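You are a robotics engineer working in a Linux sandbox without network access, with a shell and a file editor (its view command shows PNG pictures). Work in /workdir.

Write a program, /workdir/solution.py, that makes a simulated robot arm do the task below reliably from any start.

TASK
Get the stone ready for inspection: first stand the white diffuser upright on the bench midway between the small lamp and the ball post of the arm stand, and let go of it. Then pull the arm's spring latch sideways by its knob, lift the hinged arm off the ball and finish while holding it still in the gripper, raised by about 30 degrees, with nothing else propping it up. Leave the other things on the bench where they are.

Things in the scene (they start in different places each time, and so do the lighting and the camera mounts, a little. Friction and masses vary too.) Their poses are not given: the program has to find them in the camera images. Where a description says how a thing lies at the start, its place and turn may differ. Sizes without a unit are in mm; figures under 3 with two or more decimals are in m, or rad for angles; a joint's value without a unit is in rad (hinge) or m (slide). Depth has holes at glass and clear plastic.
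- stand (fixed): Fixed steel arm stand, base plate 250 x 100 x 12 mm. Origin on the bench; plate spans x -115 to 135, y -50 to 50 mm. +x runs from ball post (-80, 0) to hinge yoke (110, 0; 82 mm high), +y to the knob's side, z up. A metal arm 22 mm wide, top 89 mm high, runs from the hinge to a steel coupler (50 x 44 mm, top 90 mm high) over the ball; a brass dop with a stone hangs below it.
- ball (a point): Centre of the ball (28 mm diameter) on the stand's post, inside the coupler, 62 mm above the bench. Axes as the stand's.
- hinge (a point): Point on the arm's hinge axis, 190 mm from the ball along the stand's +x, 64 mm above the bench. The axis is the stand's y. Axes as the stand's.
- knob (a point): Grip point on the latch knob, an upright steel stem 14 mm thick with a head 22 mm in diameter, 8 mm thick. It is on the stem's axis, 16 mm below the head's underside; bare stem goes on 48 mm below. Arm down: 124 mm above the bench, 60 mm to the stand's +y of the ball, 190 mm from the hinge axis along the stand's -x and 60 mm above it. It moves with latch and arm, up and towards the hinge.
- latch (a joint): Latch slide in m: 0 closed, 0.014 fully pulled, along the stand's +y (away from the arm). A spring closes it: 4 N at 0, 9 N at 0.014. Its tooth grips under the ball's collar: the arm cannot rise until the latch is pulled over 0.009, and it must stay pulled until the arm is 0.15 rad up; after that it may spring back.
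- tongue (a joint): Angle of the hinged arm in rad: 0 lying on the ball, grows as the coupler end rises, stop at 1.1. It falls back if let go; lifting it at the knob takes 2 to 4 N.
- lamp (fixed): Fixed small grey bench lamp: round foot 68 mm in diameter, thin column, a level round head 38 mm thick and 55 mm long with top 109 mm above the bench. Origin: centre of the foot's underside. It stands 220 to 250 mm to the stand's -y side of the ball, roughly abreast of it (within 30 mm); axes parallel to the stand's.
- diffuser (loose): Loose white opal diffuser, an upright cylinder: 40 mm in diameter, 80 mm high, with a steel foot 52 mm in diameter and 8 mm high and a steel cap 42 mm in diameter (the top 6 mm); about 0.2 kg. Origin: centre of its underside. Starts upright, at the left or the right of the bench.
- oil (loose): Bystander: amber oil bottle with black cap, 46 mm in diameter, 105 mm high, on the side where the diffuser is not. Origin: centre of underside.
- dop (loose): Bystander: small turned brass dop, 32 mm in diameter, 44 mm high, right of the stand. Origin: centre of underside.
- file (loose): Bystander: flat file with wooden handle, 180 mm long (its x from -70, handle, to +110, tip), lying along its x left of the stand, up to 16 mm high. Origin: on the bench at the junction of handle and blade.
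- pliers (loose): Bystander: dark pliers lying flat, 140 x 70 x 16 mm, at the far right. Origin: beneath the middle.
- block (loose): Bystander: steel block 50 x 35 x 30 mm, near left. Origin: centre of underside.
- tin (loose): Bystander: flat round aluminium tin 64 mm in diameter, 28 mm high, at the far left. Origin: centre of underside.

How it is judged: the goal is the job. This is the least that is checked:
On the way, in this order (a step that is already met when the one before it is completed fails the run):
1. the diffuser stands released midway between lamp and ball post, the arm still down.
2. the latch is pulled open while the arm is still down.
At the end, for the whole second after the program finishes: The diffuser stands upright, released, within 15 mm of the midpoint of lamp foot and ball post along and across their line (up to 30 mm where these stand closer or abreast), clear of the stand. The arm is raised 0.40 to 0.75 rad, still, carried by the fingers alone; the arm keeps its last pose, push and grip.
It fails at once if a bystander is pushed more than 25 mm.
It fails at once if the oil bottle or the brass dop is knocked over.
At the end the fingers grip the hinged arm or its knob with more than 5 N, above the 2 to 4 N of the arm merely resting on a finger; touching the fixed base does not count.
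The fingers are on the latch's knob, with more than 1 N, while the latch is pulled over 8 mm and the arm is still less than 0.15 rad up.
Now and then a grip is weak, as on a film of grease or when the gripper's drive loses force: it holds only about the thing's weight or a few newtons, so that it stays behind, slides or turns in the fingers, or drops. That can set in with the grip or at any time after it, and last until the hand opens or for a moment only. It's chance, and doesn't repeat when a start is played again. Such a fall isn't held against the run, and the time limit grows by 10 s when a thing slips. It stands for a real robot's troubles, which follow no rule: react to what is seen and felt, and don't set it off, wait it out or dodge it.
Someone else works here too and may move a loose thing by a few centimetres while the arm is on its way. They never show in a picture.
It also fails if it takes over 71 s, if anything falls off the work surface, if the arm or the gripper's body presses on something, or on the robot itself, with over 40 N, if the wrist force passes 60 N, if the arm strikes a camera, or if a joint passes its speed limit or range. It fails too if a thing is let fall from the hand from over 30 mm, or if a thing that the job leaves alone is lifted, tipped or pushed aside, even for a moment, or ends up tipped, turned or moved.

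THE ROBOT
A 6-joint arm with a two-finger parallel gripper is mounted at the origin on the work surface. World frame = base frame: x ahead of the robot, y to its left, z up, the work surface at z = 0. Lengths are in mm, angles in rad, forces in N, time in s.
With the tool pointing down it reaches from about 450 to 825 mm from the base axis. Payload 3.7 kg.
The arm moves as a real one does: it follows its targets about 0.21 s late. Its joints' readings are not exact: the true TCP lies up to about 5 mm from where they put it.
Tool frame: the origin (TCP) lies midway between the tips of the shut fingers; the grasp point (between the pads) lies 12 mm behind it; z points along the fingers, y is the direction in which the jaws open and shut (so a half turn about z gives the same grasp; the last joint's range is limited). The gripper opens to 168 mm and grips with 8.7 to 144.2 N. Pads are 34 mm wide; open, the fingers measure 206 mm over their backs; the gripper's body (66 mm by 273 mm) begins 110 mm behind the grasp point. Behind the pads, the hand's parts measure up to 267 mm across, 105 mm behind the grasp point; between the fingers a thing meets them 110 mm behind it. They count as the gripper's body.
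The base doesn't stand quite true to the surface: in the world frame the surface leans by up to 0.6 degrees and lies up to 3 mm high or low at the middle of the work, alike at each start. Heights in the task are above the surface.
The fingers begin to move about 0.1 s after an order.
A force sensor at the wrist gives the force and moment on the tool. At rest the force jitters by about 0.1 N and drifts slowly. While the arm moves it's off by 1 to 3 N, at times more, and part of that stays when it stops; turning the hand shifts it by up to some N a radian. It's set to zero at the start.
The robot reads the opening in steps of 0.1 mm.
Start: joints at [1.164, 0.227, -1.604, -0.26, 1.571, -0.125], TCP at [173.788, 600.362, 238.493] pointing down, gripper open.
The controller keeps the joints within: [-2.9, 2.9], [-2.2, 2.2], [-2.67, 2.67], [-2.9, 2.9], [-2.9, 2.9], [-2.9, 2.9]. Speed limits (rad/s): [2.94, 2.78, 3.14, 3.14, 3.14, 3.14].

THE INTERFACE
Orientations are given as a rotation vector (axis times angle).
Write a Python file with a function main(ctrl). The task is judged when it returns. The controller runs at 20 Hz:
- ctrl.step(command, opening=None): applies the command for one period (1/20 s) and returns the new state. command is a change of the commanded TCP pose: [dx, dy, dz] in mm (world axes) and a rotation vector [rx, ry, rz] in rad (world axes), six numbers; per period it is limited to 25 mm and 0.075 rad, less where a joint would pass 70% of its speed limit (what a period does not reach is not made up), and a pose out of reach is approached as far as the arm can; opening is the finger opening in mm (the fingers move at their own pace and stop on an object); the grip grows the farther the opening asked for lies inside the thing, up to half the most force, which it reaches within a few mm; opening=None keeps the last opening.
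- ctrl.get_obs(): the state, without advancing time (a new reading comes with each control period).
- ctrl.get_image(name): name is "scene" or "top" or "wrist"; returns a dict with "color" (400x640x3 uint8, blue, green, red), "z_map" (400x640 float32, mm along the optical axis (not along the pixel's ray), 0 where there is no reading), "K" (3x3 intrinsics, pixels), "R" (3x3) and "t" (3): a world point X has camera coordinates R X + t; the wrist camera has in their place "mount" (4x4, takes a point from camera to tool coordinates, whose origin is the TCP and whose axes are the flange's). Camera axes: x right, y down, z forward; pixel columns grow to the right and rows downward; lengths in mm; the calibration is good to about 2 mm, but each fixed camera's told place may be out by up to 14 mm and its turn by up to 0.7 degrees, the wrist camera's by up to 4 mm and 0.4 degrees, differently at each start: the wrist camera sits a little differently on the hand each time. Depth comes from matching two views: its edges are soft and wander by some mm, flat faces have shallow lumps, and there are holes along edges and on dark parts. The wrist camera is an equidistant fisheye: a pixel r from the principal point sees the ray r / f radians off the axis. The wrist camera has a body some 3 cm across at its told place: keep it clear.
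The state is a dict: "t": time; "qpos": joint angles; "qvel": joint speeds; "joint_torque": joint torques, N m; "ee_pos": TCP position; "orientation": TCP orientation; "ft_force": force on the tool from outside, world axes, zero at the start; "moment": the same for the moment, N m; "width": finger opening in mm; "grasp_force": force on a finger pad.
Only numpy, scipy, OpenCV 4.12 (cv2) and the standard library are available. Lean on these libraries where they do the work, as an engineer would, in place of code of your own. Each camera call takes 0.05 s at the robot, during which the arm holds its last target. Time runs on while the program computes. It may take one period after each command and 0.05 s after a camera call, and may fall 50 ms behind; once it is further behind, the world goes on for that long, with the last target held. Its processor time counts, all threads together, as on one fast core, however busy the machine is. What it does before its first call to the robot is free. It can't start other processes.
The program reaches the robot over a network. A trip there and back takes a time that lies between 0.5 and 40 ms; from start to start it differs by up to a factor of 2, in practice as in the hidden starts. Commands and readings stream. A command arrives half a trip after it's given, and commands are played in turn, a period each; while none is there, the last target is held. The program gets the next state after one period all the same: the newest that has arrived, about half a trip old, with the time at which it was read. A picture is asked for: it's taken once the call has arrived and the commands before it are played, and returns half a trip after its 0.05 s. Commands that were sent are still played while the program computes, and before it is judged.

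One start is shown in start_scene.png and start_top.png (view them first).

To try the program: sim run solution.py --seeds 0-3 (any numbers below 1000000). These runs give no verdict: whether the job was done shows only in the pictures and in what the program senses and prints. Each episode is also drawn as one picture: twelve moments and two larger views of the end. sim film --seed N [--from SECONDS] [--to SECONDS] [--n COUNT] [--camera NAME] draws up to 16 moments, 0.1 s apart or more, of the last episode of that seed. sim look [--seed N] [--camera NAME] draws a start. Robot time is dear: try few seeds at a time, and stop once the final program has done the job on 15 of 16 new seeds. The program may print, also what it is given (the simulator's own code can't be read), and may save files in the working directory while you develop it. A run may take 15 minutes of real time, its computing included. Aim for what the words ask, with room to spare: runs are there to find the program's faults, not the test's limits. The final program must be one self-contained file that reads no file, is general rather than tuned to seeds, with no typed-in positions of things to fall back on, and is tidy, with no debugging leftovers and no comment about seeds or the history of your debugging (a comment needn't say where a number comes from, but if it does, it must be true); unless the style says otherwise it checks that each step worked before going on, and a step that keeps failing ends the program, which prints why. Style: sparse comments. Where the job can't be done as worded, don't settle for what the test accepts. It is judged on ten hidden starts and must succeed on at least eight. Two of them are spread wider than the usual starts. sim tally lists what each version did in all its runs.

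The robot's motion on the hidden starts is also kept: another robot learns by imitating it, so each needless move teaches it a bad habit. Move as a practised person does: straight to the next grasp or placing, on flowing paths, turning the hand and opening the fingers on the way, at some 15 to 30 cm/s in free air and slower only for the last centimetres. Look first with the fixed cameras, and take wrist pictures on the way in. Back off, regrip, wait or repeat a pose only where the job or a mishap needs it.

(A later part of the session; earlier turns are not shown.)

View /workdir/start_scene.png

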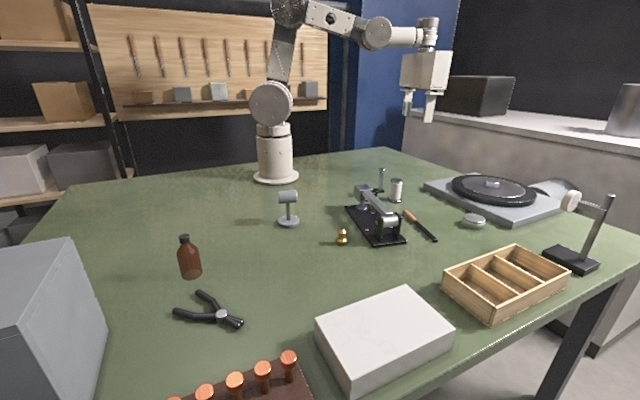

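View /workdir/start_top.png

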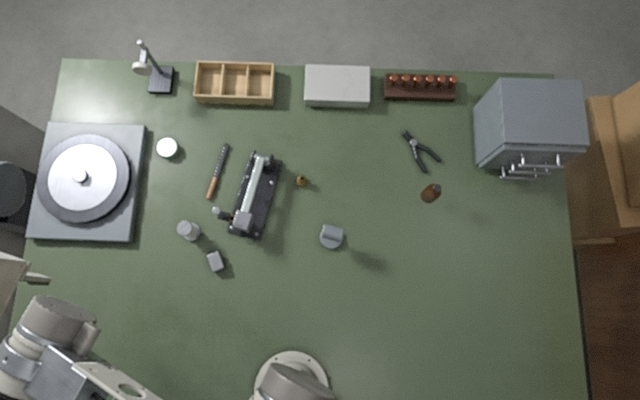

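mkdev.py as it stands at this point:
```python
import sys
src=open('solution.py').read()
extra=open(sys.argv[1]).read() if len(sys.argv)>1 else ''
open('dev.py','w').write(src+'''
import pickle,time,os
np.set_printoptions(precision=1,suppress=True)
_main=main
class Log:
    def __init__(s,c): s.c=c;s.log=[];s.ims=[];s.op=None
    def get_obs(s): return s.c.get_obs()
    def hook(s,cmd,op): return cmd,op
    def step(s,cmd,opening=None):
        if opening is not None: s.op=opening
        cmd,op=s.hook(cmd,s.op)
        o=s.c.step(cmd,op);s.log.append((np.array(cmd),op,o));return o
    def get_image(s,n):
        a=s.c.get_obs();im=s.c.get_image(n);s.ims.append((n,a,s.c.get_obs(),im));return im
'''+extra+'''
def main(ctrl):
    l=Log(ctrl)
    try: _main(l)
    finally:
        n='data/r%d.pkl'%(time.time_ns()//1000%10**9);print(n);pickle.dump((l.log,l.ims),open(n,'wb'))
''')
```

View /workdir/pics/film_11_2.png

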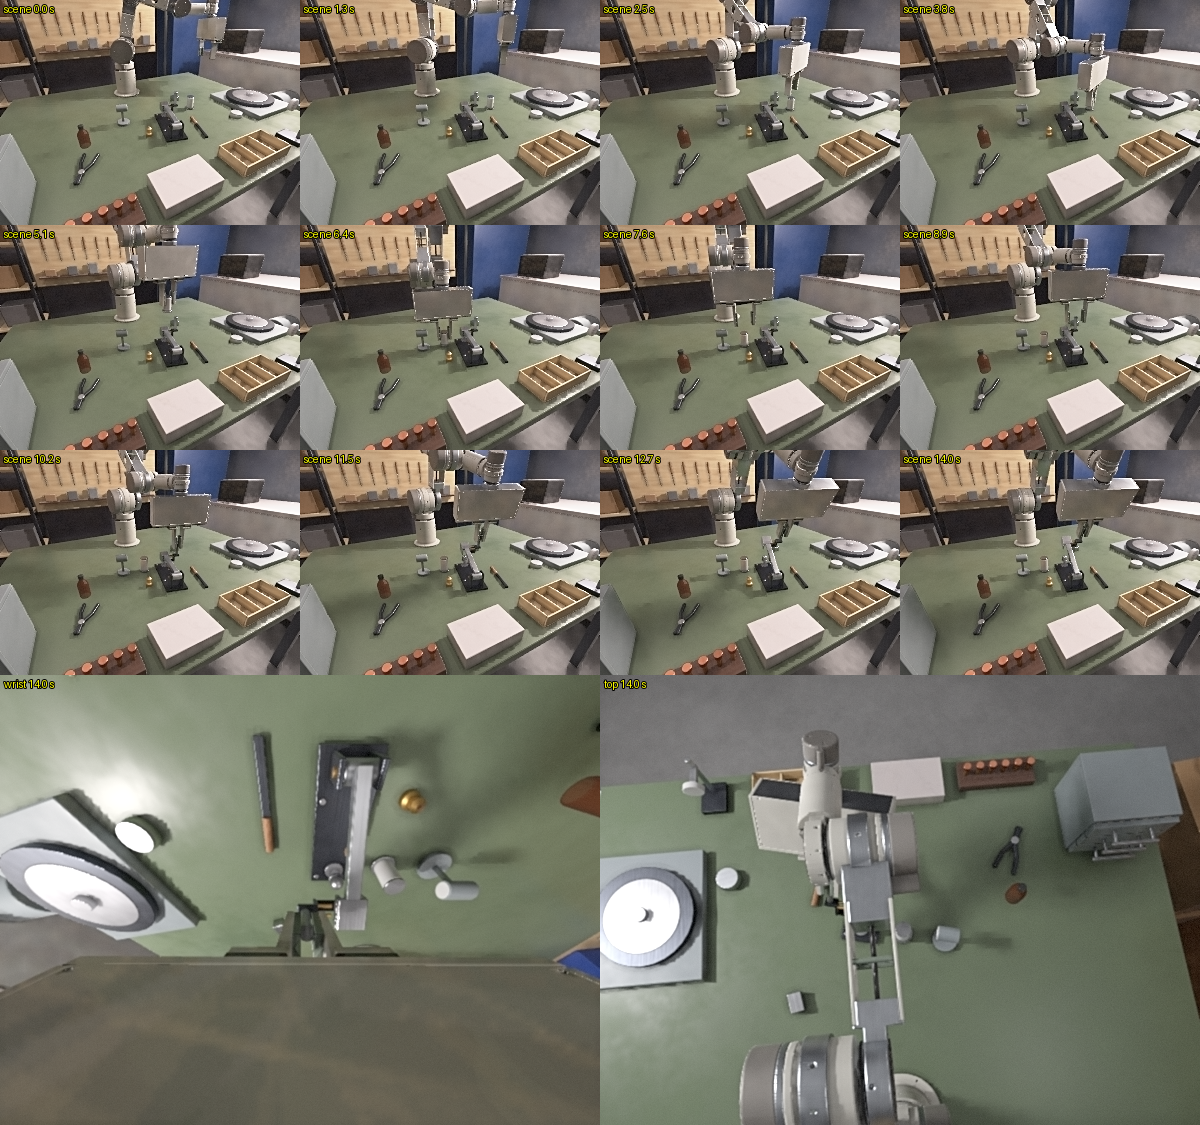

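```bash
cd /workdir; cat > solution.py <<'E'
"""Stand the diffuser between lamp and ball post, then unlatch and raise the hinged arm."""
from collections import Counter
from dataclasses import dataclass
from itertools import product

import cv2
import numpy as np
from scipy.spatial.transform import Rotation, Slerp

DT = 0.05
UP = np.array([0.0, 0.0, 1.0])

# Things, in mm. Stand coordinates have their origin on the bench under the ball.
DIFFUSER_HEIGHT, CAP_RADIUS, FOOT_RADIUS = 80.0, 21.0, 26.0
HINGE = np.array([190.0, 0.0, 64.0])
KNOB_Y, KNOB_TOP, HEAD_RADIUS = 60.0, 148.0, 11.0
ARM_TOP, LAMP_TOP, LAMP_Y = 89.0, 109.0, -235.0

# Robot.
PAD_HALF_WIDTH, PAD_LENGTH, FINGER_THICKNESS = 17.0, 63.5, 19.0
SHOULDER_Z, SIDE_OFFSET, WRIST_LINK, TOOL_LENGTH = 309.6, 78.0, 230.2, 313.4
INNER_RADIUS = 380.0
EXPOSURE_AGE = 0.05

# Plan. A depth is how far the fingertips reach below a thing's top.
SPEED, APPROACH_SPEED, ACCELERATION, TURN_SPEED = 280.0, 150.0, 700.0, 0.7
DIFFUSER_OPENING, DIFFUSER_DEPTH, DIFFUSER_WIDTHS = 100.0, 45.0, (32.0, 46.0)
KNOB_OPENING, KNOB_DEPTH, KNOB_WIDTHS = 70.0, 36.0, (9.0, 25.0)
FIRM_GRIP, LATCH_STOP_FORCE, CRASH_FORCE = 30.0, 11.5, 30.0
PLACE_TOLERANCE = 9.0
LIFT_ANGLE = np.radians(30)
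ATTEMPTS = 5


class Mishap(Exception):
    """A step went wrong and may be tried again."""


class Failure(Exception):
    """The job can't go on."""


def norm(v):
    return np.linalg.norm(v, axis=-1)


def smoothstep(u):
    u = np.clip(u, 0, 1)
    return u * u * (3 - 2 * u)


def azimuth(p):
    return np.arctan2(p[1], p[0])


def direction(yaw):
    return np.array([np.cos(yaw), np.sin(yaw), 0.0])


def hand_rotation(yaw, lean=0.0):
    """Fingers down and jaws across `yaw`, the wrist leaning towards `yaw` by `lean`."""
    return Rotation.from_euler("ZYX", [yaw, lean, np.pi])


# ---------------------------------------------------------------- perception

def camera_points(image, fisheye=False):
    """Points of a depth picture in camera coordinates, one per column."""
    z, K = image["z_map"], np.asarray(image["K"], np.float32)
    a = ((np.arange(z.shape[1], dtype=np.float32) - K[0, 2]) / K[0, 0])[None, :]
    b = ((np.arange(z.shape[0], dtype=np.float32) - K[1, 2]) / K[1, 1])[:, None]
    scale = z
    if fisheye:
        r = np.sqrt(a * a + b * b + np.float32(1e-12))
        scale = z * np.tan(r) / r
    seen = z > 0
    return np.stack([(a * scale)[seen], (b * scale)[seen], z[seen]])


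def transform(points, R, t):
    return np.einsum("ij,jn->in", np.float32(R), points) + np.float32(t)[:, None]


def tool_points(image):
    mount = np.asarray(image["mount"])
    return transform(camera_points(image, fisheye=True), mount[:3, :3], mount[:3, 3])


def mount_error(points, width):
    """How far from their true place the wrist camera sees the fingers."""
    x, y, z = points[:, (points[2] > -100) & (points[2] < 0)]
    faces = []
    for side in (1, -1):
        out = side * y - width / 2
        front = (z > -55) & (z < -10) & (out > 4) & (out < 12) & (x > 5) & (x < 30)
        inner = (z > -95) & (z < -72) & (out > 2) & (out < 16) & (x > -8) & (x < 10)
        back = (z > -72) & (z < -55) & (out > 2) & (out < 6) & (x > 8) & (x < 14)
        if min(front.sum(), inner.sum(), back.sum()) < 5:
            return np.zeros(3)
        faces.append([np.median(x[front]), np.median(y[inner]), np.median(z[back])])
    return np.mean(faces, axis=0) - [PAD_HALF_WIDTH, 0, -PAD_LENGTH]


class View:
    """What stands on the bench in one picture, as points (x, y, height above the bench).

    `held_depth` is how far behind the fingertips the top of a thing between the pads lies.
    """

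    def __init__(self, points, held_depth=None):
        x, y, z = points
        points = points[:, (x > 150) & (x < 1000) & (abs(y) < 800) & (z > -40) & (z < 300)]
        sample = points[:, ::37].T.astype(float)
        A = np.column_stack([sample[:, :2], np.ones(len(sample))])
        self.plane = np.array([0, 0, np.median(sample[sample[:, 2] < 30, 2])])
        for tolerance in (12, 6, 3, 3):
            on = abs(sample[:, 2] - A @ self.plane) < tolerance
            self.plane = np.linalg.lstsq(A[on], sample[on, 2], rcond=None)[0]
        points[2] -= self.bench(points)
        self.points = points[:, points[2] > 9].T
        self.held_depth = held_depth

    def bench(self, p):
        return p[0] * self.plane[0] + p[1] * self.plane[1] + self.plane[2]

    def on_bench(self, p):
        return np.array([p[0], p[1], self.bench(p)])

    def band(self, low, high, near=None, within=None):
        p = self.points[(self.points[:, 2] > low) & (self.points[:, 2] < high)]
        return p if near is None else p[norm(p[:, :2] - near[:2]) < within]


class HeightMap:
    """Heights of things over a grid on the bench."""
    CELL, SIZE = 5.0, 400

    def __init__(self, points):
        grid = np.zeros((self.SIZE, self.SIZE), np.float32)
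        np.maximum.at(grid, self.cells(points), points[:, 2])
        self.grid = cv2.medianBlur(grid, 3)

    def cells(self, points):
        index = np.clip(points[:, :2] / self.CELL + self.SIZE / 2, 0, self.SIZE - 1)
        return tuple(index.astype(int).T)

    def widen(self, margin):
        size = 2 * round(margin / self.CELL) + 1
        self.grid = cv2.dilate(self.grid, cv2.getStructuringElement(cv2.MORPH_ELLIPSE, (size, size)))
        return self

    def under(self, points):
        return self.grid[self.cells(points)]


@dataclass
class Stand:
    origin: np.ndarray
    yaw: float

    @property
    def axes(self):
        return Rotation.from_euler("z", self.yaw).as_matrix()

    def world(self, p):
        return self.origin + self.axes @ p

    def local(self, points):
        return (points - [*self.origin[:2], 0]) @ self.axes


def raised(p, angle):
    """Where a point of the lowered arm is, in stand coordinates, once the arm is up by `angle`."""
    return HINGE + Rotation.from_euler("y", angle).apply(p - HINGE)


def blobs(points, least, cell=4.0):
    """Groups of points that hang together seen from above, largest first."""
    if len(points) < least:
        return []
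    i, j = ((points[:, :2] - points[:, :2].min(axis=0)) / cell).astype(int).T
    grid = np.zeros((i.max() + 1, j.max() + 1), np.uint8)
    grid[i, j] = 1
    labels = cv2.connectedComponents(grid)[1][i, j]
    counts = np.bincount(labels)
    return [points[labels == k] for k in np.argsort(-counts) if counts[k] >= least]


def heading(points):
    line = cv2.fitLine(np.float32(points[:, :2]), cv2.DIST_L2, 0, 0.01, 0.01).ravel()
    return float(azimuth(line))


def disc_centre(points, radius):
    """Centre of a level disc of known radius, or None if the points don't make one."""
    face = points[abs(points[:, 2] - np.median(points[:, 2])) < 3.5, :2]
    if len(face) < 10:
        return None
    inside = norm(face - face.mean(axis=0)) < radius + 7
    if inside.mean() < 0.8:
        return None
    centre, seen = cv2.minEnclosingCircle(np.ascontiguousarray(face[inside], np.float32))
    return np.array(centre) if 0.65 * radius < seen < radius + 6 else None


def find_diffuser(view, near=None, within=None):
    """Centre of the upright diffuser's underside."""
    for blob in blobs(view.band(DIFFUSER_HEIGHT - 6, DIFFUSER_HEIGHT + 6, near, within), 25):
        centre = disc_centre(blob, CAP_RADIUS)
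        if centre is None or abs(np.median(blob[:, 2]) - DIFFUSER_HEIGHT) > 4:
            continue
        around = view.band(48, 120, centre, 42)
        foreign = (norm(around[:, :2] - centre) > 32) | (around[:, 2] > DIFFUSER_HEIGHT + 10)
        if foreign.sum() < 0.5 * len(blob):
            return view.on_bench(centre)
    return None


def find_lying_diffuser(view, near=None, within=None):
    """The point of the bench under the toppled diffuser's middle, and its heading from foot to cap."""
    points = view.band(34, 60, near, within)
    tops = HeightMap(view.points)
    level = np.uint8((tops.grid > 34) & (tops.grid < 60))
    level = cv2.morphologyEx(level, cv2.MORPH_OPEN, np.ones((4, 4), np.uint8), anchor=(-1, -1))
    for blob in blobs(points[cv2.dilate(level, None)[tops.cells(points)] > 0], 80):
        centre, size, degrees = cv2.minAreaRect(np.ascontiguousarray(blob[:, :2], np.float32))
        if not (66 < max(size) < 98 and 22 < min(size) < 58):
            continue
        ridge = blob[blob[:, 2] > np.median(blob[:, 2]) - 2]
        yaw = heading(ridge)
        along = (ridge[:, :2] - centre) @ direction(yaw)[:2]
        if np.polyfit(along, ridge[:, 2], 1)[0] > 0:
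            yaw += np.pi
        across = direction(yaw + np.pi / 2)[:2]
        return view.on_bench(centre + np.median((ridge[:, :2] - centre) @ across) * across), yaw
    return None


def find_fixtures(view):
    """Rough poses of the stand, a long bar with the knob beside one end, and of the lamp."""
    for blob in blobs(view.band(ARM_TOP - 12, ARM_TOP + 8), 150, cell=6):
        for yaw in heading(blob) + np.array([0, np.pi]):
            stand = Stand(np.median(blob, axis=0), yaw)
            length = np.ptp(stand.local(blob)[:, 0])
            p = stand.local(view.band(KNOB_TOP - 25, KNOB_TOP + 10))
            knob = p[(p[:, 0] > -150) & (p[:, 0] < -30) & (abs(p[:, 1] - KNOB_Y) < 30)]
            if 150 < length < 280 and len(knob) >= 8:
                stand.origin = view.on_bench(stand.world([np.median(knob[:, 0]), 0, 0]))
                stand = align_with_bar(view, stand)
                lamp = find_lamp(view, stand)
                if lamp is not None:
                    return stand, lamp
    return None


def align_with_bar(view, stand):
    top = view.band(ARM_TOP - 5, ARM_TOP + 6)
    x, y, _ = stand.local(top).T
    bar = top[(x > 38) & (x < 158) & (abs(y) < 32)]
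    if len(bar) < 60 or np.ptp(stand.local(bar)[:, 0]) < 80:
        return stand
    return Stand(stand.origin, stand.yaw + np.arctan(np.tan(heading(bar) - stand.yaw)))


def find_knob(view, stand, angle=0.0):
    """Where the top of the knob's head is, in x and y, in a close view."""
    top = raised([0, KNOB_Y, KNOB_TOP], angle)
    for blob in blobs(view.band(top[2] - 7, top[2] + 8, stand.world(top), 55), 40):
        centre = disc_centre(blob, HEAD_RADIUS)
        if centre is not None:
            return centre
    return None


def refine_stand(view, stand):
    """Exact pose of the stand with its arm down and latched."""
    knob = find_knob(view, stand)
    if knob is None:
        return None
    for _ in range(2):
        stand = Stand(view.on_bench(knob - KNOB_Y * stand.axes[:2, 1]), stand.yaw)
        stand = align_with_bar(view, stand)
    return stand


def find_lamp(view, stand):
    """Centre of the lamp's foot, which lies under the middle of its head."""
    for blob in blobs(view.band(LAMP_TOP - 11, LAMP_TOP + 7, stand.world([0, LAMP_Y, 0]), 100), 40):
        low, high = np.percentile(stand.local(blob)[:, :2], [1, 99], axis=0)
        if high[0] - low[0] > 22 and 40 < high[1] - low[1] < 70:
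            return view.on_bench(stand.world([*(low + high) / 2, 0]))
    return None


def arm_angle(view, stand):
    """The hinged arm's angle, from the top of its bar."""
    p = stand.local(view.points) - HINGE
    reach = np.hypot(p[:, 0], p[:, 2])
    bar = (abs(p[:, 1]) < 7) & (reach > 60) & (reach < 150) & (p[:, 0] < 0) & (p[:, 2] > 15)
    if bar.sum() < 50:
        return None
    return np.median(np.arctan2(p[bar, 2], -p[bar, 0]) - np.arcsin((ARM_TOP - HINGE[2]) / reach[bar]))


# -------------------------------------------------------------------- motion

def within_reach(pos, rot):
    """Whether the arm can take a pose well inside its range, its wrist clear of its base."""
    x, _, z = rot.as_matrix().T
    wrist = pos - TOOL_LENGTH * z
    if norm(wrist[:2]) < 250:
        return False
    base = azimuth(wrist) - np.arcsin(SIDE_OFFSET / norm(wrist[:2]))
    link = np.cross(z, direction(base + np.pi / 2))
    if norm(link) < 0.45:
        return False
    forearm_end = wrist - WRIST_LINK * link / norm(link)
    out, up = forearm_end @ direction(base), forearm_end[2] - SHOULDER_Z
    last_joint = np.arctan2(np.cross(link, x) @ z, link @ x)
    return 165 < np.hypot(out, up) < 640 and abs(last_joint) < 2.7 and (up > 0 or (out > 190 and up > -150))


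def hand_points(opening):
    """Points on the fingers, the gripper's body and the camera, in tool coordinates."""
    inner, outer = opening / 2, opening / 2 + FINGER_THICKNESS
    return np.array([
        *product((-PAD_HALF_WIDTH, PAD_HALF_WIDTH), (-outer, -inner, inner, outer), (0, -35, -70)),
        *product((-33, 0, 33), np.linspace(-137, 137, 13), (-115, -170, -225)),
        *product((105,), (-25, 15), (-200, -240))])


def ground_track(start, goal, u):
    """Points in x and y at the shares `u` of the way, bowed outwards if it passes near the base."""
    a, chord = start[:2], (goal - start)[:2]
    outward = np.array([-chord[1], chord[0]]) / max(norm(chord), 1e-6)
    outward *= np.sign(outward @ a)
    nearest = min(INNER_RADIUS, norm(a) - 1, norm(goal[:2]) - 1)

    def track(bow, u):
        return a + np.outer(u, chord) + np.outer(4 * u * (1 - u), bow * outward)

    bow = next((b for b in range(0, 200, 10) if norm(track(b, np.linspace(0, 1, 30))).min() > nearest), 200)
    return track(bow, u)


def arch(start, goal, height, rise, drop):
    """Path up, across at `height` and down, straight for the first `rise` and the last `drop` mm."""
    span = max(norm((goal - start)[:2]), 1e-3)
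    lead = min(90.0 / span, 0.5)
    first, last = max(height, start[2]), height
    if span < 60:
        last = first
    u = np.linspace(0, 1, 25)[:, None]

    def corner(p, q, r):
        return (1 - u) ** 2 * np.array(p) + 2 * u * (1 - u) * np.array(q) + u ** 2 * np.array(r)

    a, b = np.array([0, first]), np.array([1, last])
    share, z = np.vstack([
        [0, start[2]],
        corner([0, min(start[2] + rise, first)], a, a + lead * (b - a)),
        a + (lead + (1 - 2 * lead) * u) * (b - a),
        corner(b - lead * (b - a), b, [1, min(goal[2] + drop, last)]),
        [1, goal[2]]]).T
    return np.column_stack([ground_track(start, goal, share), z])


class Move:
    """A path along which the hand turns over the shares `turn` of its length."""

    def __init__(self, path, start_rot, end_rot, turn=(0.0, 0.8)):
        self.path, self.turn = path, turn
        self.distance = np.r_[0, np.cumsum(norm(np.diff(path, axis=0)))]
        self.length = max(self.distance[-1], 1e-3)
        self.slerp = Slerp([0, 1], Rotation.concatenate([start_rot, end_rot]))
        angle = max((end_rot * start_rot.inv()).magnitude(), 1e-6)
        self.cruise = min(SPEED, TURN_SPEED * self.length * (turn[1] - turn[0]) / angle)

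    def pose(self, done):
        pos = np.array([np.interp(done, self.distance, column) for column in self.path.T])
        return pos, self.slerp(smoothstep((done / self.length - self.turn[0]) / np.ptp(self.turn)))

    def poses(self):
        return (self.pose(done) for done in np.linspace(0, self.length, 25))


class Robot:
    def __init__(self, ctrl):
        self.ctrl = ctrl
        self.obs = ctrl.get_obs()
        self.pos = self.actual_pos
        self.rot = Rotation.from_rotvec(self.obs["orientation"])
        self.camera_error = mount_error(tool_points(ctrl.get_image("wrist")), self.obs["width"])

    @property
    def actual_pos(self):
        return np.array(self.obs["ee_pos"])

    @property
    def force(self):
        return np.array(self.obs["ft_force"])

    def holds(self, widths, force=1.0):
        return widths[0] < self.obs["width"] < widths[1] and self.obs["grasp_force"] > force

    def step(self, pos=None, rot=None, opening=None):
        pos = self.pos if pos is None else pos
        rot = self.rot if rot is None else rot
        self.obs = self.ctrl.step(np.r_[pos - self.pos, (rot * self.rot.inv()).as_rotvec()], opening)
        self.pos, self.rot = pos, rot

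    def wait(self, seconds, opening=None, until=lambda: False):
        for _ in range(round(seconds / DT)):
            self.step(opening=opening)
            if until():
                return True
        return False

    def stop(self):
        """Take the target back to where the hand is."""
        target = self.actual_pos
        while norm(target - self.pos) > 0.1:
            self.step(self.pos + (target - self.pos) * min(1, 18 / norm(target - self.pos)))

    def grip(self, widths):
        self.wait(1.2, 0.0, lambda: self.obs["grasp_force"] > FIRM_GRIP)
        return self.holds(widths, FIRM_GRIP)

    def release(self, opening):
        free = min(self.obs["width"] + 6, opening - 1)
        if not self.wait(1.5, opening, lambda: self.obs["width"] > free):
            raise Failure("the fingers don't open")

    def survey(self, camera):
        image = self.ctrl.get_image(camera)
        R = np.asarray(image["R"])
        return View(transform(camera_points(image), R.T, -R.T @ image["t"]))

    def look(self):
        before = self.obs
        image = self.ctrl.get_image("wrist")
        after = self.obs = self.ctrl.get_obs()
        u = np.clip(1 - EXPOSURE_AGE / max(after["t"] - before["t"], 1e-3), 0, 1)
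        pos = (1 - u) * np.asarray(before["ee_pos"]) + u * np.asarray(after["ee_pos"])
        rot = Slerp([0, 1], Rotation.from_rotvec([before["orientation"], after["orientation"]]))(u)

        points = tool_points(image) - np.float32(self.camera_error)[:, None]
        x, y, z = points
        between = z[(abs(x) < 12) & (abs(y) < 8) & (z > -75) & (z < 5)]
        hand = (z < -100) | ((z < 4) & (abs(x) < 30) & (abs(y) > after["width"] / 2 - 3))
        return View(transform(points[:, ~hand], rot.as_matrix(), pos),
                    -np.median(between) if len(between) > 200 else None)

    def follow(self, move, opening=None, looks=(), until=lambda left: False):
        """Run a move; True if `until` ended it early.

        `looks` pairs a distance left with a function that gets a wrist view there and may return
        a better end point.
        """
        looks = list(looks)
        done = speed = 0.0
        wanted, shift, drift = np.zeros(3), np.zeros(3), np.zeros(3)
        while done < move.length or norm(wanted - shift) > 0.3:
            left = move.length - done
            if looks and left + norm(self.pos - self.actual_pos) <= looks[0][0]:
                end = looks.pop(0)[1](self.look())
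                if end is not None:
                    wanted = end - move.path[-1]
            drift += 0.6 * (np.clip(8 * (wanted - shift), -150, 150) - drift)
            shift = shift + drift * DT
            limit = min(move.cruise, APPROACH_SPEED + 2.5 * max(left - 90, 0), 14 + 4.5 * left)
            if left < 100:
                limit /= 1 + (norm((wanted - shift)[:2]) / 12) ** 2
            speed = min(limit, speed + ACCELERATION * DT)
            done = min(move.length, done + speed * DT)
            pos, rot = move.pose(done)
            self.step(pos + shift, rot, opening)
            if until(move.length - done):
                return True
            if norm(self.force) > CRASH_FORCE / 2:
                self.stop()
                raise Mishap("the hand ran into something")
        return False

    def set_down(self, move, looks=(), slid=lambda: False):
        """Carry the diffuser along a move that ends at the bench, until it is felt to stand."""
        forces = []

        def landed(left):
            forces.append(self.force[2])
            if not self.holds(DIFFUSER_WIDTHS):
                raise Mishap("the diffuser slipped out of the fingers")
            return slid() or (left < 50 and forces[-1] - np.median(forces[-10:]) > 3.5)

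        if not (self.follow(move, looks=looks, until=landed) or self.wait(0.2, until=lambda: landed(0))):
            for _ in range(30):
                self.step(self.pos - 6 * DT * UP)
                if landed(0):
                    break


# ----------------------------------------------------------------------- job

class Job:
    def __init__(self, ctrl):
        self.robot = Robot(ctrl)
        for camera in ("top", "top", "scene", "top", "scene"):
            view = self.robot.survey(camera)
            fixtures, self.diffuser = find_fixtures(view), find_diffuser(view)
            if fixtures and self.diffuser is not None:
                break
        else:
            raise Failure("the fixed cameras don't show stand, lamp and diffuser")
        self.stand, self.lamp = fixtures
        # The fixed cameras' heights are coarser than the base's own level.
        self.stand.origin[2] = self.lamp[2] = self.diffuser[2] = 0.0
        things = view.band(9, 215)
        self.things = things[norm(things[:, :2] - self.diffuser[:2]) > 42]
        self.things_origin = self.stand.origin
        self.placed = False
        self.angle = 0.0
        print("start", self.stand, self.lamp, self.diffuser)  #DEV

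    @property
    def spot(self):
        return (self.stand.origin + self.lamp) / 2

    def obstacles(self, margin):
        shift = [*(self.stand.origin - self.things_origin)[:2], 0]
        return HeightMap(self.things + shift).widen(margin)

    def route(self, goal, rot, rise, drop, hang=0.0, lowest=0.0, start=None, turn=(0.0, 0.8)):
        """A move over all that stands on the way, with `hang` mm of load below the fingertips."""
        pos, start_rot = start or (self.robot.pos, self.robot.rot)
        highest = self.obstacles(75).under(ground_track(pos, goal, np.linspace(0, 1, 60))).max()
        height = max(highest + 30 + hang, goal[2] + drop + 40, lowest)
        return Move(arch(pos, goal, height, rise, drop), start_rot, rot, turn)

    def update_fixtures(self, view):
        stand = refine_stand(view, self.stand)
        lamp = find_lamp(view, stand or self.stand)
        print("  fixtures", stand, lamp, view.held_depth)  #DEV
        if stand and lamp is None:
            lamp = self.lamp + stand.origin - self.stand.origin
        self.stand = stand or self.stand
        self.lamp = self.lamp if lamp is None else lamp
        return stand is not None

    def run(self):
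        mishaps = Counter()
        while True:
            step = "raise the arm" if self.placed else "place the diffuser"
            try:
                if self.placed:
                    return self.raise_arm()
                if mishaps:
                    self.find_diffuser_again()
                if not self.placed:
                    self.pick_diffuser()
                    self.place_diffuser()
            except Mishap as mishap:
                print(f"{self.robot.obs['t']:.1f} s: {mishap}")
                mishaps[step] += 1
                if mishaps[step] == ATTEMPTS:
                    raise Failure(f"could not {step} in {ATTEMPTS} tries: {mishap}") from None

    # The diffuser.

    def free_yaw(self, goal):
        """The hand's yaw nearest to straight out from the base at which it fits at `goal`."""
        obstacles, hand = self.obstacles(25), hand_points(DIFFUSER_OPENING)

        def cost(turn):
            points = goal + hand_rotation(azimuth(goal) + turn).apply(hand)
            return abs(turn) + max(0, 8 + (obstacles.under(points) - points[:, 2]).max())

        return azimuth(goal) + min(np.linspace(-np.pi / 2, np.pi / 2, 13), key=cost)

    def pick_diffuser(self):
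        robot = self.robot
        grip = (DIFFUSER_HEIGHT - DIFFUSER_DEPTH) * UP
        seen = []

        def refine(view):
            found = find_diffuser(view, self.diffuser, 110)
            print("  diffuser", robot.obs["t"], robot.actual_pos, found)  #DEV
            if found is not None:
                self.diffuser = found
            seen.append(found is not None)
            if seen == [False, False]:
                raise Mishap("the diffuser is not where it was")
            return self.diffuser + grip

        goal = self.diffuser + grip
        move = self.route(goal, hand_rotation(self.free_yaw(goal)), 60, 70)
        if norm((goal - robot.pos)[:2]) < 8 and abs(move.slerp(1).apply(UP) @ robot.rot.apply(UP)) > 0.99:
            move = Move(np.array([robot.pos, goal]), robot.rot, robot.rot)
            looks = []
        else:
            looks = [(210, refine), (105, refine)]
        robot.follow(move, DIFFUSER_OPENING, looks)
        if not robot.grip(DIFFUSER_WIDTHS):
            raise Mishap("no firm grip on the diffuser")

    def place_diffuser(self):
        robot = self.robot
        start, hang = robot.pos, DIFFUSER_HEIGHT - DIFFUSER_DEPTH
        depth = DIFFUSER_DEPTH

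        def check_grip(view):
            nonlocal depth
            print("  depth", robot.obs["t"], robot.actual_pos, view.held_depth)  #DEV
            depth = view.held_depth or depth
            if depth < DIFFUSER_DEPTH - 8:
                raise Sliding

        def refine(view):
            self.update_fixtures(view)
            return view.on_bench(self.spot) + (DIFFUSER_HEIGHT - (view.held_depth or depth) - 1.5) * UP

        move = self.route(self.spot + hang * UP, hand_rotation(self.stand.yaw), 55, 60, hang, 165, turn=(0.1, 0.8))
        try:
            robot.set_down(move, [(move.length - 40, check_grip), (125, refine)])
        except Sliding:
            goal = start + (DIFFUSER_DEPTH - depth) * UP
            robot.set_down(Move(np.array([robot.pos, [*goal[:2], max(goal[2], robot.actual_pos[2])], goal]), robot.rot, robot.rot))
            robot.stop()
            raise Mishap("the diffuser slid in the fingers") from None
        print("  down", robot.obs["t"], robot.pos, robot.actual_pos, robot.force)  #DEV
        robot.stop()
        robot.release(KNOB_OPENING)
        self.diffuser, self.placed = self.spot, True

    def check_diffuser(self, view, must_show):
        found = find_diffuser(view, self.spot, 90)
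        print("  placed", None if found is None else found - self.spot)  #DEV
        if (found is None and must_show) or (found is not None and norm((found - self.spot)[:2]) > PLACE_TOLERANCE):
            self.placed = False
        return self.placed

    def find_diffuser_again(self):
        raise Failure("todo")

    # The hinged arm.

    def knob_pose(self, angle, slide=0.0, give=0.0):
        """The hand's pose on the knob; `give` moves it away from the hinge."""
        head = raised([0, KNOB_Y + slide, KNOB_TOP], angle)
        outward = (head - HINGE) * [1, 0, 1]
        rot = hand_rotation(self.stand.yaw, angle + self.lean)
        return self.stand.world(head + give * outward / norm(outward)) + rot.apply(KNOB_DEPTH * UP), rot

    def reach_knob(self):
        """Bring the open fingers round the knob; returns the latch's slide."""
        robot = self.robot
        for self.lean in np.radians([0, -4, -8, -12]):
            if within_reach(*self.knob_pose(LIFT_ANGLE, 14)):
                break
        slide = 0.0

        def check_placing(view):
            self.update_fixtures(view)
            if not self.check_diffuser(view, must_show=True):
                raise Mishap("the diffuser doesn't stand on its spot")
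            return self.knob_pose(0.0)[0]

        def refine(view):
            self.update_fixtures(view)
            return self.knob_pose(0.0)[0]

        goal, rot = self.knob_pose(0.0)
        move = self.route(goal, rot, 60, 25)
        robot.follow(move, KNOB_OPENING, [(move.length - 105, check_placing), (28, refine)])
        return slide

    def raise_arm(self):
        robot = self.robot
        self.slide, self.give = self.reach_knob(), 0.0
        if not robot.grip(KNOB_WIDTHS):
            raise Failure("no firm grip on the knob")
        print("  grip", robot.obs["t"], robot.obs["width"], robot.force)  #DEV
        self.pull_latch()
        print("  pulled", robot.obs["t"], self.slide, robot.force)  #DEV
        self.swing(LIFT_ANGLE)
        self.hold(0.3)
        first = arm_angle(robot.look(), self.stand)
        self.hold(0.25)
        view = robot.look()
        print("  angle", first, arm_angle(view, self.stand), robot.force, self.give, self.slide, robot.obs["grasp_force"])  #DEV
        self.check_diffuser(view, False)

    def comply(self):
        """One step on the knob, yielding along the arm and off the latch's stop; returns pull and load."""
        robot = self.robot
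        force = self.stand.axes.T @ robot.force
        outward = (raised([0, 0, KNOB_TOP], self.angle) - HINGE) / norm([0, 0, KNOB_TOP] - HINGE)
        self.give += 0.2 * DT * (force @ outward)
        self.slide -= 0.5 * DT * max(-force[1] - LATCH_STOP_FORCE, 0)
        robot.step(*self.knob_pose(self.angle, self.slide, self.give))
        if not robot.holds(KNOB_WIDTHS, FIRM_GRIP):
            raise Failure("the knob slipped")
        return -force[1], force @ np.cross(outward, [0, 1, 0])

    def hold(self, seconds):
        for _ in range(round(seconds / DT)):
            self.comply()

    def pull_latch(self):
        while self.slide < 26:
            self.slide += DT * np.interp(self.slide, [0, 2, 11, 14], [15, 30, 30, 9])
            if self.comply()[0] > LATCH_STOP_FORCE:
                self.slide -= 1.0
                return
        raise Failure("the latch's stop was not felt")

    def swing(self, angle):
        start = self.angle
        for u in np.linspace(0, 1, 41)[1:]:
            self.angle = start + (angle - start) * smoothstep(u)
            self.comply()
            if norm(self.robot.force) > CRASH_FORCE:
                raise Failure("the arm is stuck")


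class Sliding(Exception):
    pass


def main(ctrl):
    try:
        Job(ctrl).run()
    except Failure as failure:
        print("Stopped:", failure)
E
python3 mkdev.py; sim run dev.py --seeds 3-8
```

```text
seed 3: ran (17.55 s)
  peaks (forces smoothed over 0.04 s; joint_speed as a share of its limit): {'wrist_N': 20.0, 'joint_speed': 0.39}; upsets: ['diffuser was moved 25 mm at 3.6 s']
  printed:
    start Stand(origin=array([423.5, 104. ,   0. ]), yaw=np.float64(0.06399834156036377)) [ 411.6 -132.     0. ] [ 408.5 -454.6    0. ]
      diffuser 4.2 [ 412.3 -384.5  181.1] [ 400.7 -428.7   -0.6]
      diffuser 4.6667 [ 401.6 -429.4  124.3] [ 400.8 -429.    -0. ]
      depth 6.5417 [ 400.4 -426.3   99.9] 44.10855
      fixtures None [ 415.3 -123.7   -0.7] 44.054832
      down 9.5583 [419.4  -9.8  33. ] [420.4  -9.8  36. ] [-1.2 -0.2  5. ]
      fixtures Stand(origin=array([429.9, 109.5,   0.4]), yaw=np.float64(0.03339888155460358)) [ 414.7 -123.1   -1.3] None
      placed [-1.9 -2.3 -0. ]
      fixtures Stand(origin=array([426.8, 113.8,   0.2]), yaw=np.float64(0.0374557264149189)) [ 412.9 -124.    -1.8] 14.028564
      grip 12.5 13.578 [-3.2 -1.   5.3]
      pulled 13.55 17.483621848087203 [  0.6 -13.6   8. ]
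      angle 0.5173663659869265 0.5197353359637124 [ 3.3 -9.3 -5.2] 2.294260069209362 15.57066304474403 75.02209737896919
      placed [-2.6 -3.7  0.5]
    data/r904674944.pkl
seed 4: ran (4.83 s)
  peaks (forces smoothed over 0.04 s; joint_speed as a share of its limit): {'wrist_N': 2.41, 'joint_speed': 0.18}
  printed:
    start Stand(origin=array([518.4,  78.2,   0. ]), yaw=np.float64(-0.2519860863685608)) [ 461.6 -149.6    0. ] [698.9  33.5   0. ]
      diffuser 3.05 [652.8  83.8 182.4] None
      diffuser 3.5167 [696.5  34.8 123.9] None
    3.5 s: the diffuser is not where it was
    Stopped: todo
    data/r893934208.pkl
seed 5: ran (16.86 s)
  peaks (forces smoothed over 0.04 s; joint_speed as a share of its limit): {'wrist_N': 20.08, 'joint_speed': 0.33}
  printed:
    start Stand(origin=array([480.8, -18.6,   0. ]), yaw=np.float64(-0.16165390610694885)) [ 423.1 -246.8    0. ] [ 560.3 -376.3    0. ]
      diffuser 3.9417 [ 525.5 -286.9  155.5] [ 566.9 -382.     0.5]
      diffuser 4.4 [ 561.7 -371.8  123.9] [ 567.4 -381.     1.9]
      depth 6.3167 [ 566.2 -378.9  100.2] 43.377777
      fixtures None [ 428.4 -249.6   -0.5] 43.416107
      down 8.7833 [ 454.6 -134.1   33.8] [ 455.6 -134.4   36.8] [-0.1  0.1  5. ]
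      fixtures Stand(origin=array([487.2, -17.3,   0. ]), yaw=np.float64(-0.14375627040863037)) [ 428.  -249.2   -1. ] None
      placed [-1.1 -0.9 -0. ]
      fixtures Stand(origin=array([484.9, -16.8,   0.3]), yaw=np.float64(-0.14511974155902863)) [ 426.4 -250.3   -1. ] 13.506767
      grip 11.6667 13.578 [-1.6  2.8  5.2]
      pulled 12.8667 18.80721014332179 [ -0.3 -14.4   5.3]
      angle 0.5179779471287446 0.5209522895258829 [ 1.7 -9.6 -6.1] 2.4527842233500587 16.900976372523374 69.44597047520801
      placed [-3.3 -0.6  0.6]
    data/r904705333.pkl
seed 6: ran (4.9 s)
  peaks (forces smoothed over 0.04 s; joint_speed as a share of its limit): {'wrist_N': 2.69, 'joint_speed': 0.19}
  printed:
    start Stand(origin=array([437.3, -12.7,   0. ]), yaw=np.float64(-0.1002705842256546)) [ 450.7 -243.5    0. ] [621.5 -20.9   0. ]
      diffuser 3.0917 [594.9  16.9 210.4] None
      diffuser 3.6 [620.9 -20.7 123. ] None
    3.6 s: the diffuser is not where it was
    Stopped: todo
    data/r893364342.pkl
seed 7: ran (4.8 s)
  peaks (forces smoothed over 0.04 s; joint_speed as a share of its limit): {'wrist_N': 2.42, 'joint_speed': 0.19}
  printed:
    start Stand(origin=array([486.3,  23.4,   0. ]), yaw=np.float64(-0.1418408304452896)) [ 439.3 -189.3    0. ] [663.   -2.1   0. ]
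      diffuser 3.0417 [619.3  52.1 183.7] None
      diffuser 3.5 [660.4   0.  126.7] None
    3.5 s: the diffuser is not where it was
    Stopped: todo
    data/r898675044.pkl
seed 8: ran (15.66 s)
  peaks (forces smoothed over 0.04 s; joint_speed as a share of its limit): {'wrist_N': 20.96, 'joint_speed': 0.31}; upsets: ['diffuser was moved 16 mm at 1.7 s']
  printed:
    start Stand(origin=array([471.6,  76.7,   0. ]), yaw=np.float64(0.17651276290416718)) [ 529.9 -155.7    0. ] [511.8 340.6   0. ]
      diffuser 1.7417 [439.7 396.  166. ] [513.6 348.5   3.6]
      diffuser 2.2083 [507.1 353.  127. ] [523.6 362.2   3.5]
      depth 4.175 [522.7 361.8 101.9] 43.43284
      fixtures None [ 533.1 -147.8    2.6] 43.40103
      down 7.4417 [502.4 -35.6  35.4] [503.1 -35.5  38.1] [-2.7  1.1  8.5]
      fixtures Stand(origin=array([471.3,  82.6,   1.8]), yaw=np.float64(0.1559228152036667)) [ 532.4 -148.1    2.1] None
      placed [ 0.9 -2.4  0. ]
      fixtures Stand(origin=array([470.2,  81.5,   2.4]), yaw=np.float64(0.1588585078716278)) [ 530.2 -147.9    2.5] 13.862877
      grip 10.325 13.578 [-4.2  4.5  4.6]
      pulled 11.675 20.157497836257136 [  5.2 -13.8   4. ]
      angle 0.5127768208443463 0.5143010051400119 [ 5.9 -8.5 -5.1] 1.48526720731305 18.524212501026344 75.99825248122215
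      placed [ 1.7 -2.5  0.9]
    data/r913091155.pkl
seed 3 drawn, picture: /workdir/pics/film_17_3.png
seed 4 drawn, picture: /workdir/pics/film_17_4.png
seed 5 drawn, picture: /workdir/pics/film_17_5.png
seed 6 drawn, picture: /workdir/pics/film_17_6.png
seed 7 drawn, picture: /workdir/pics/film_17_7.png
seed 8 drawn, picture: /workdir/pics/film_17_8.png
6 run
```

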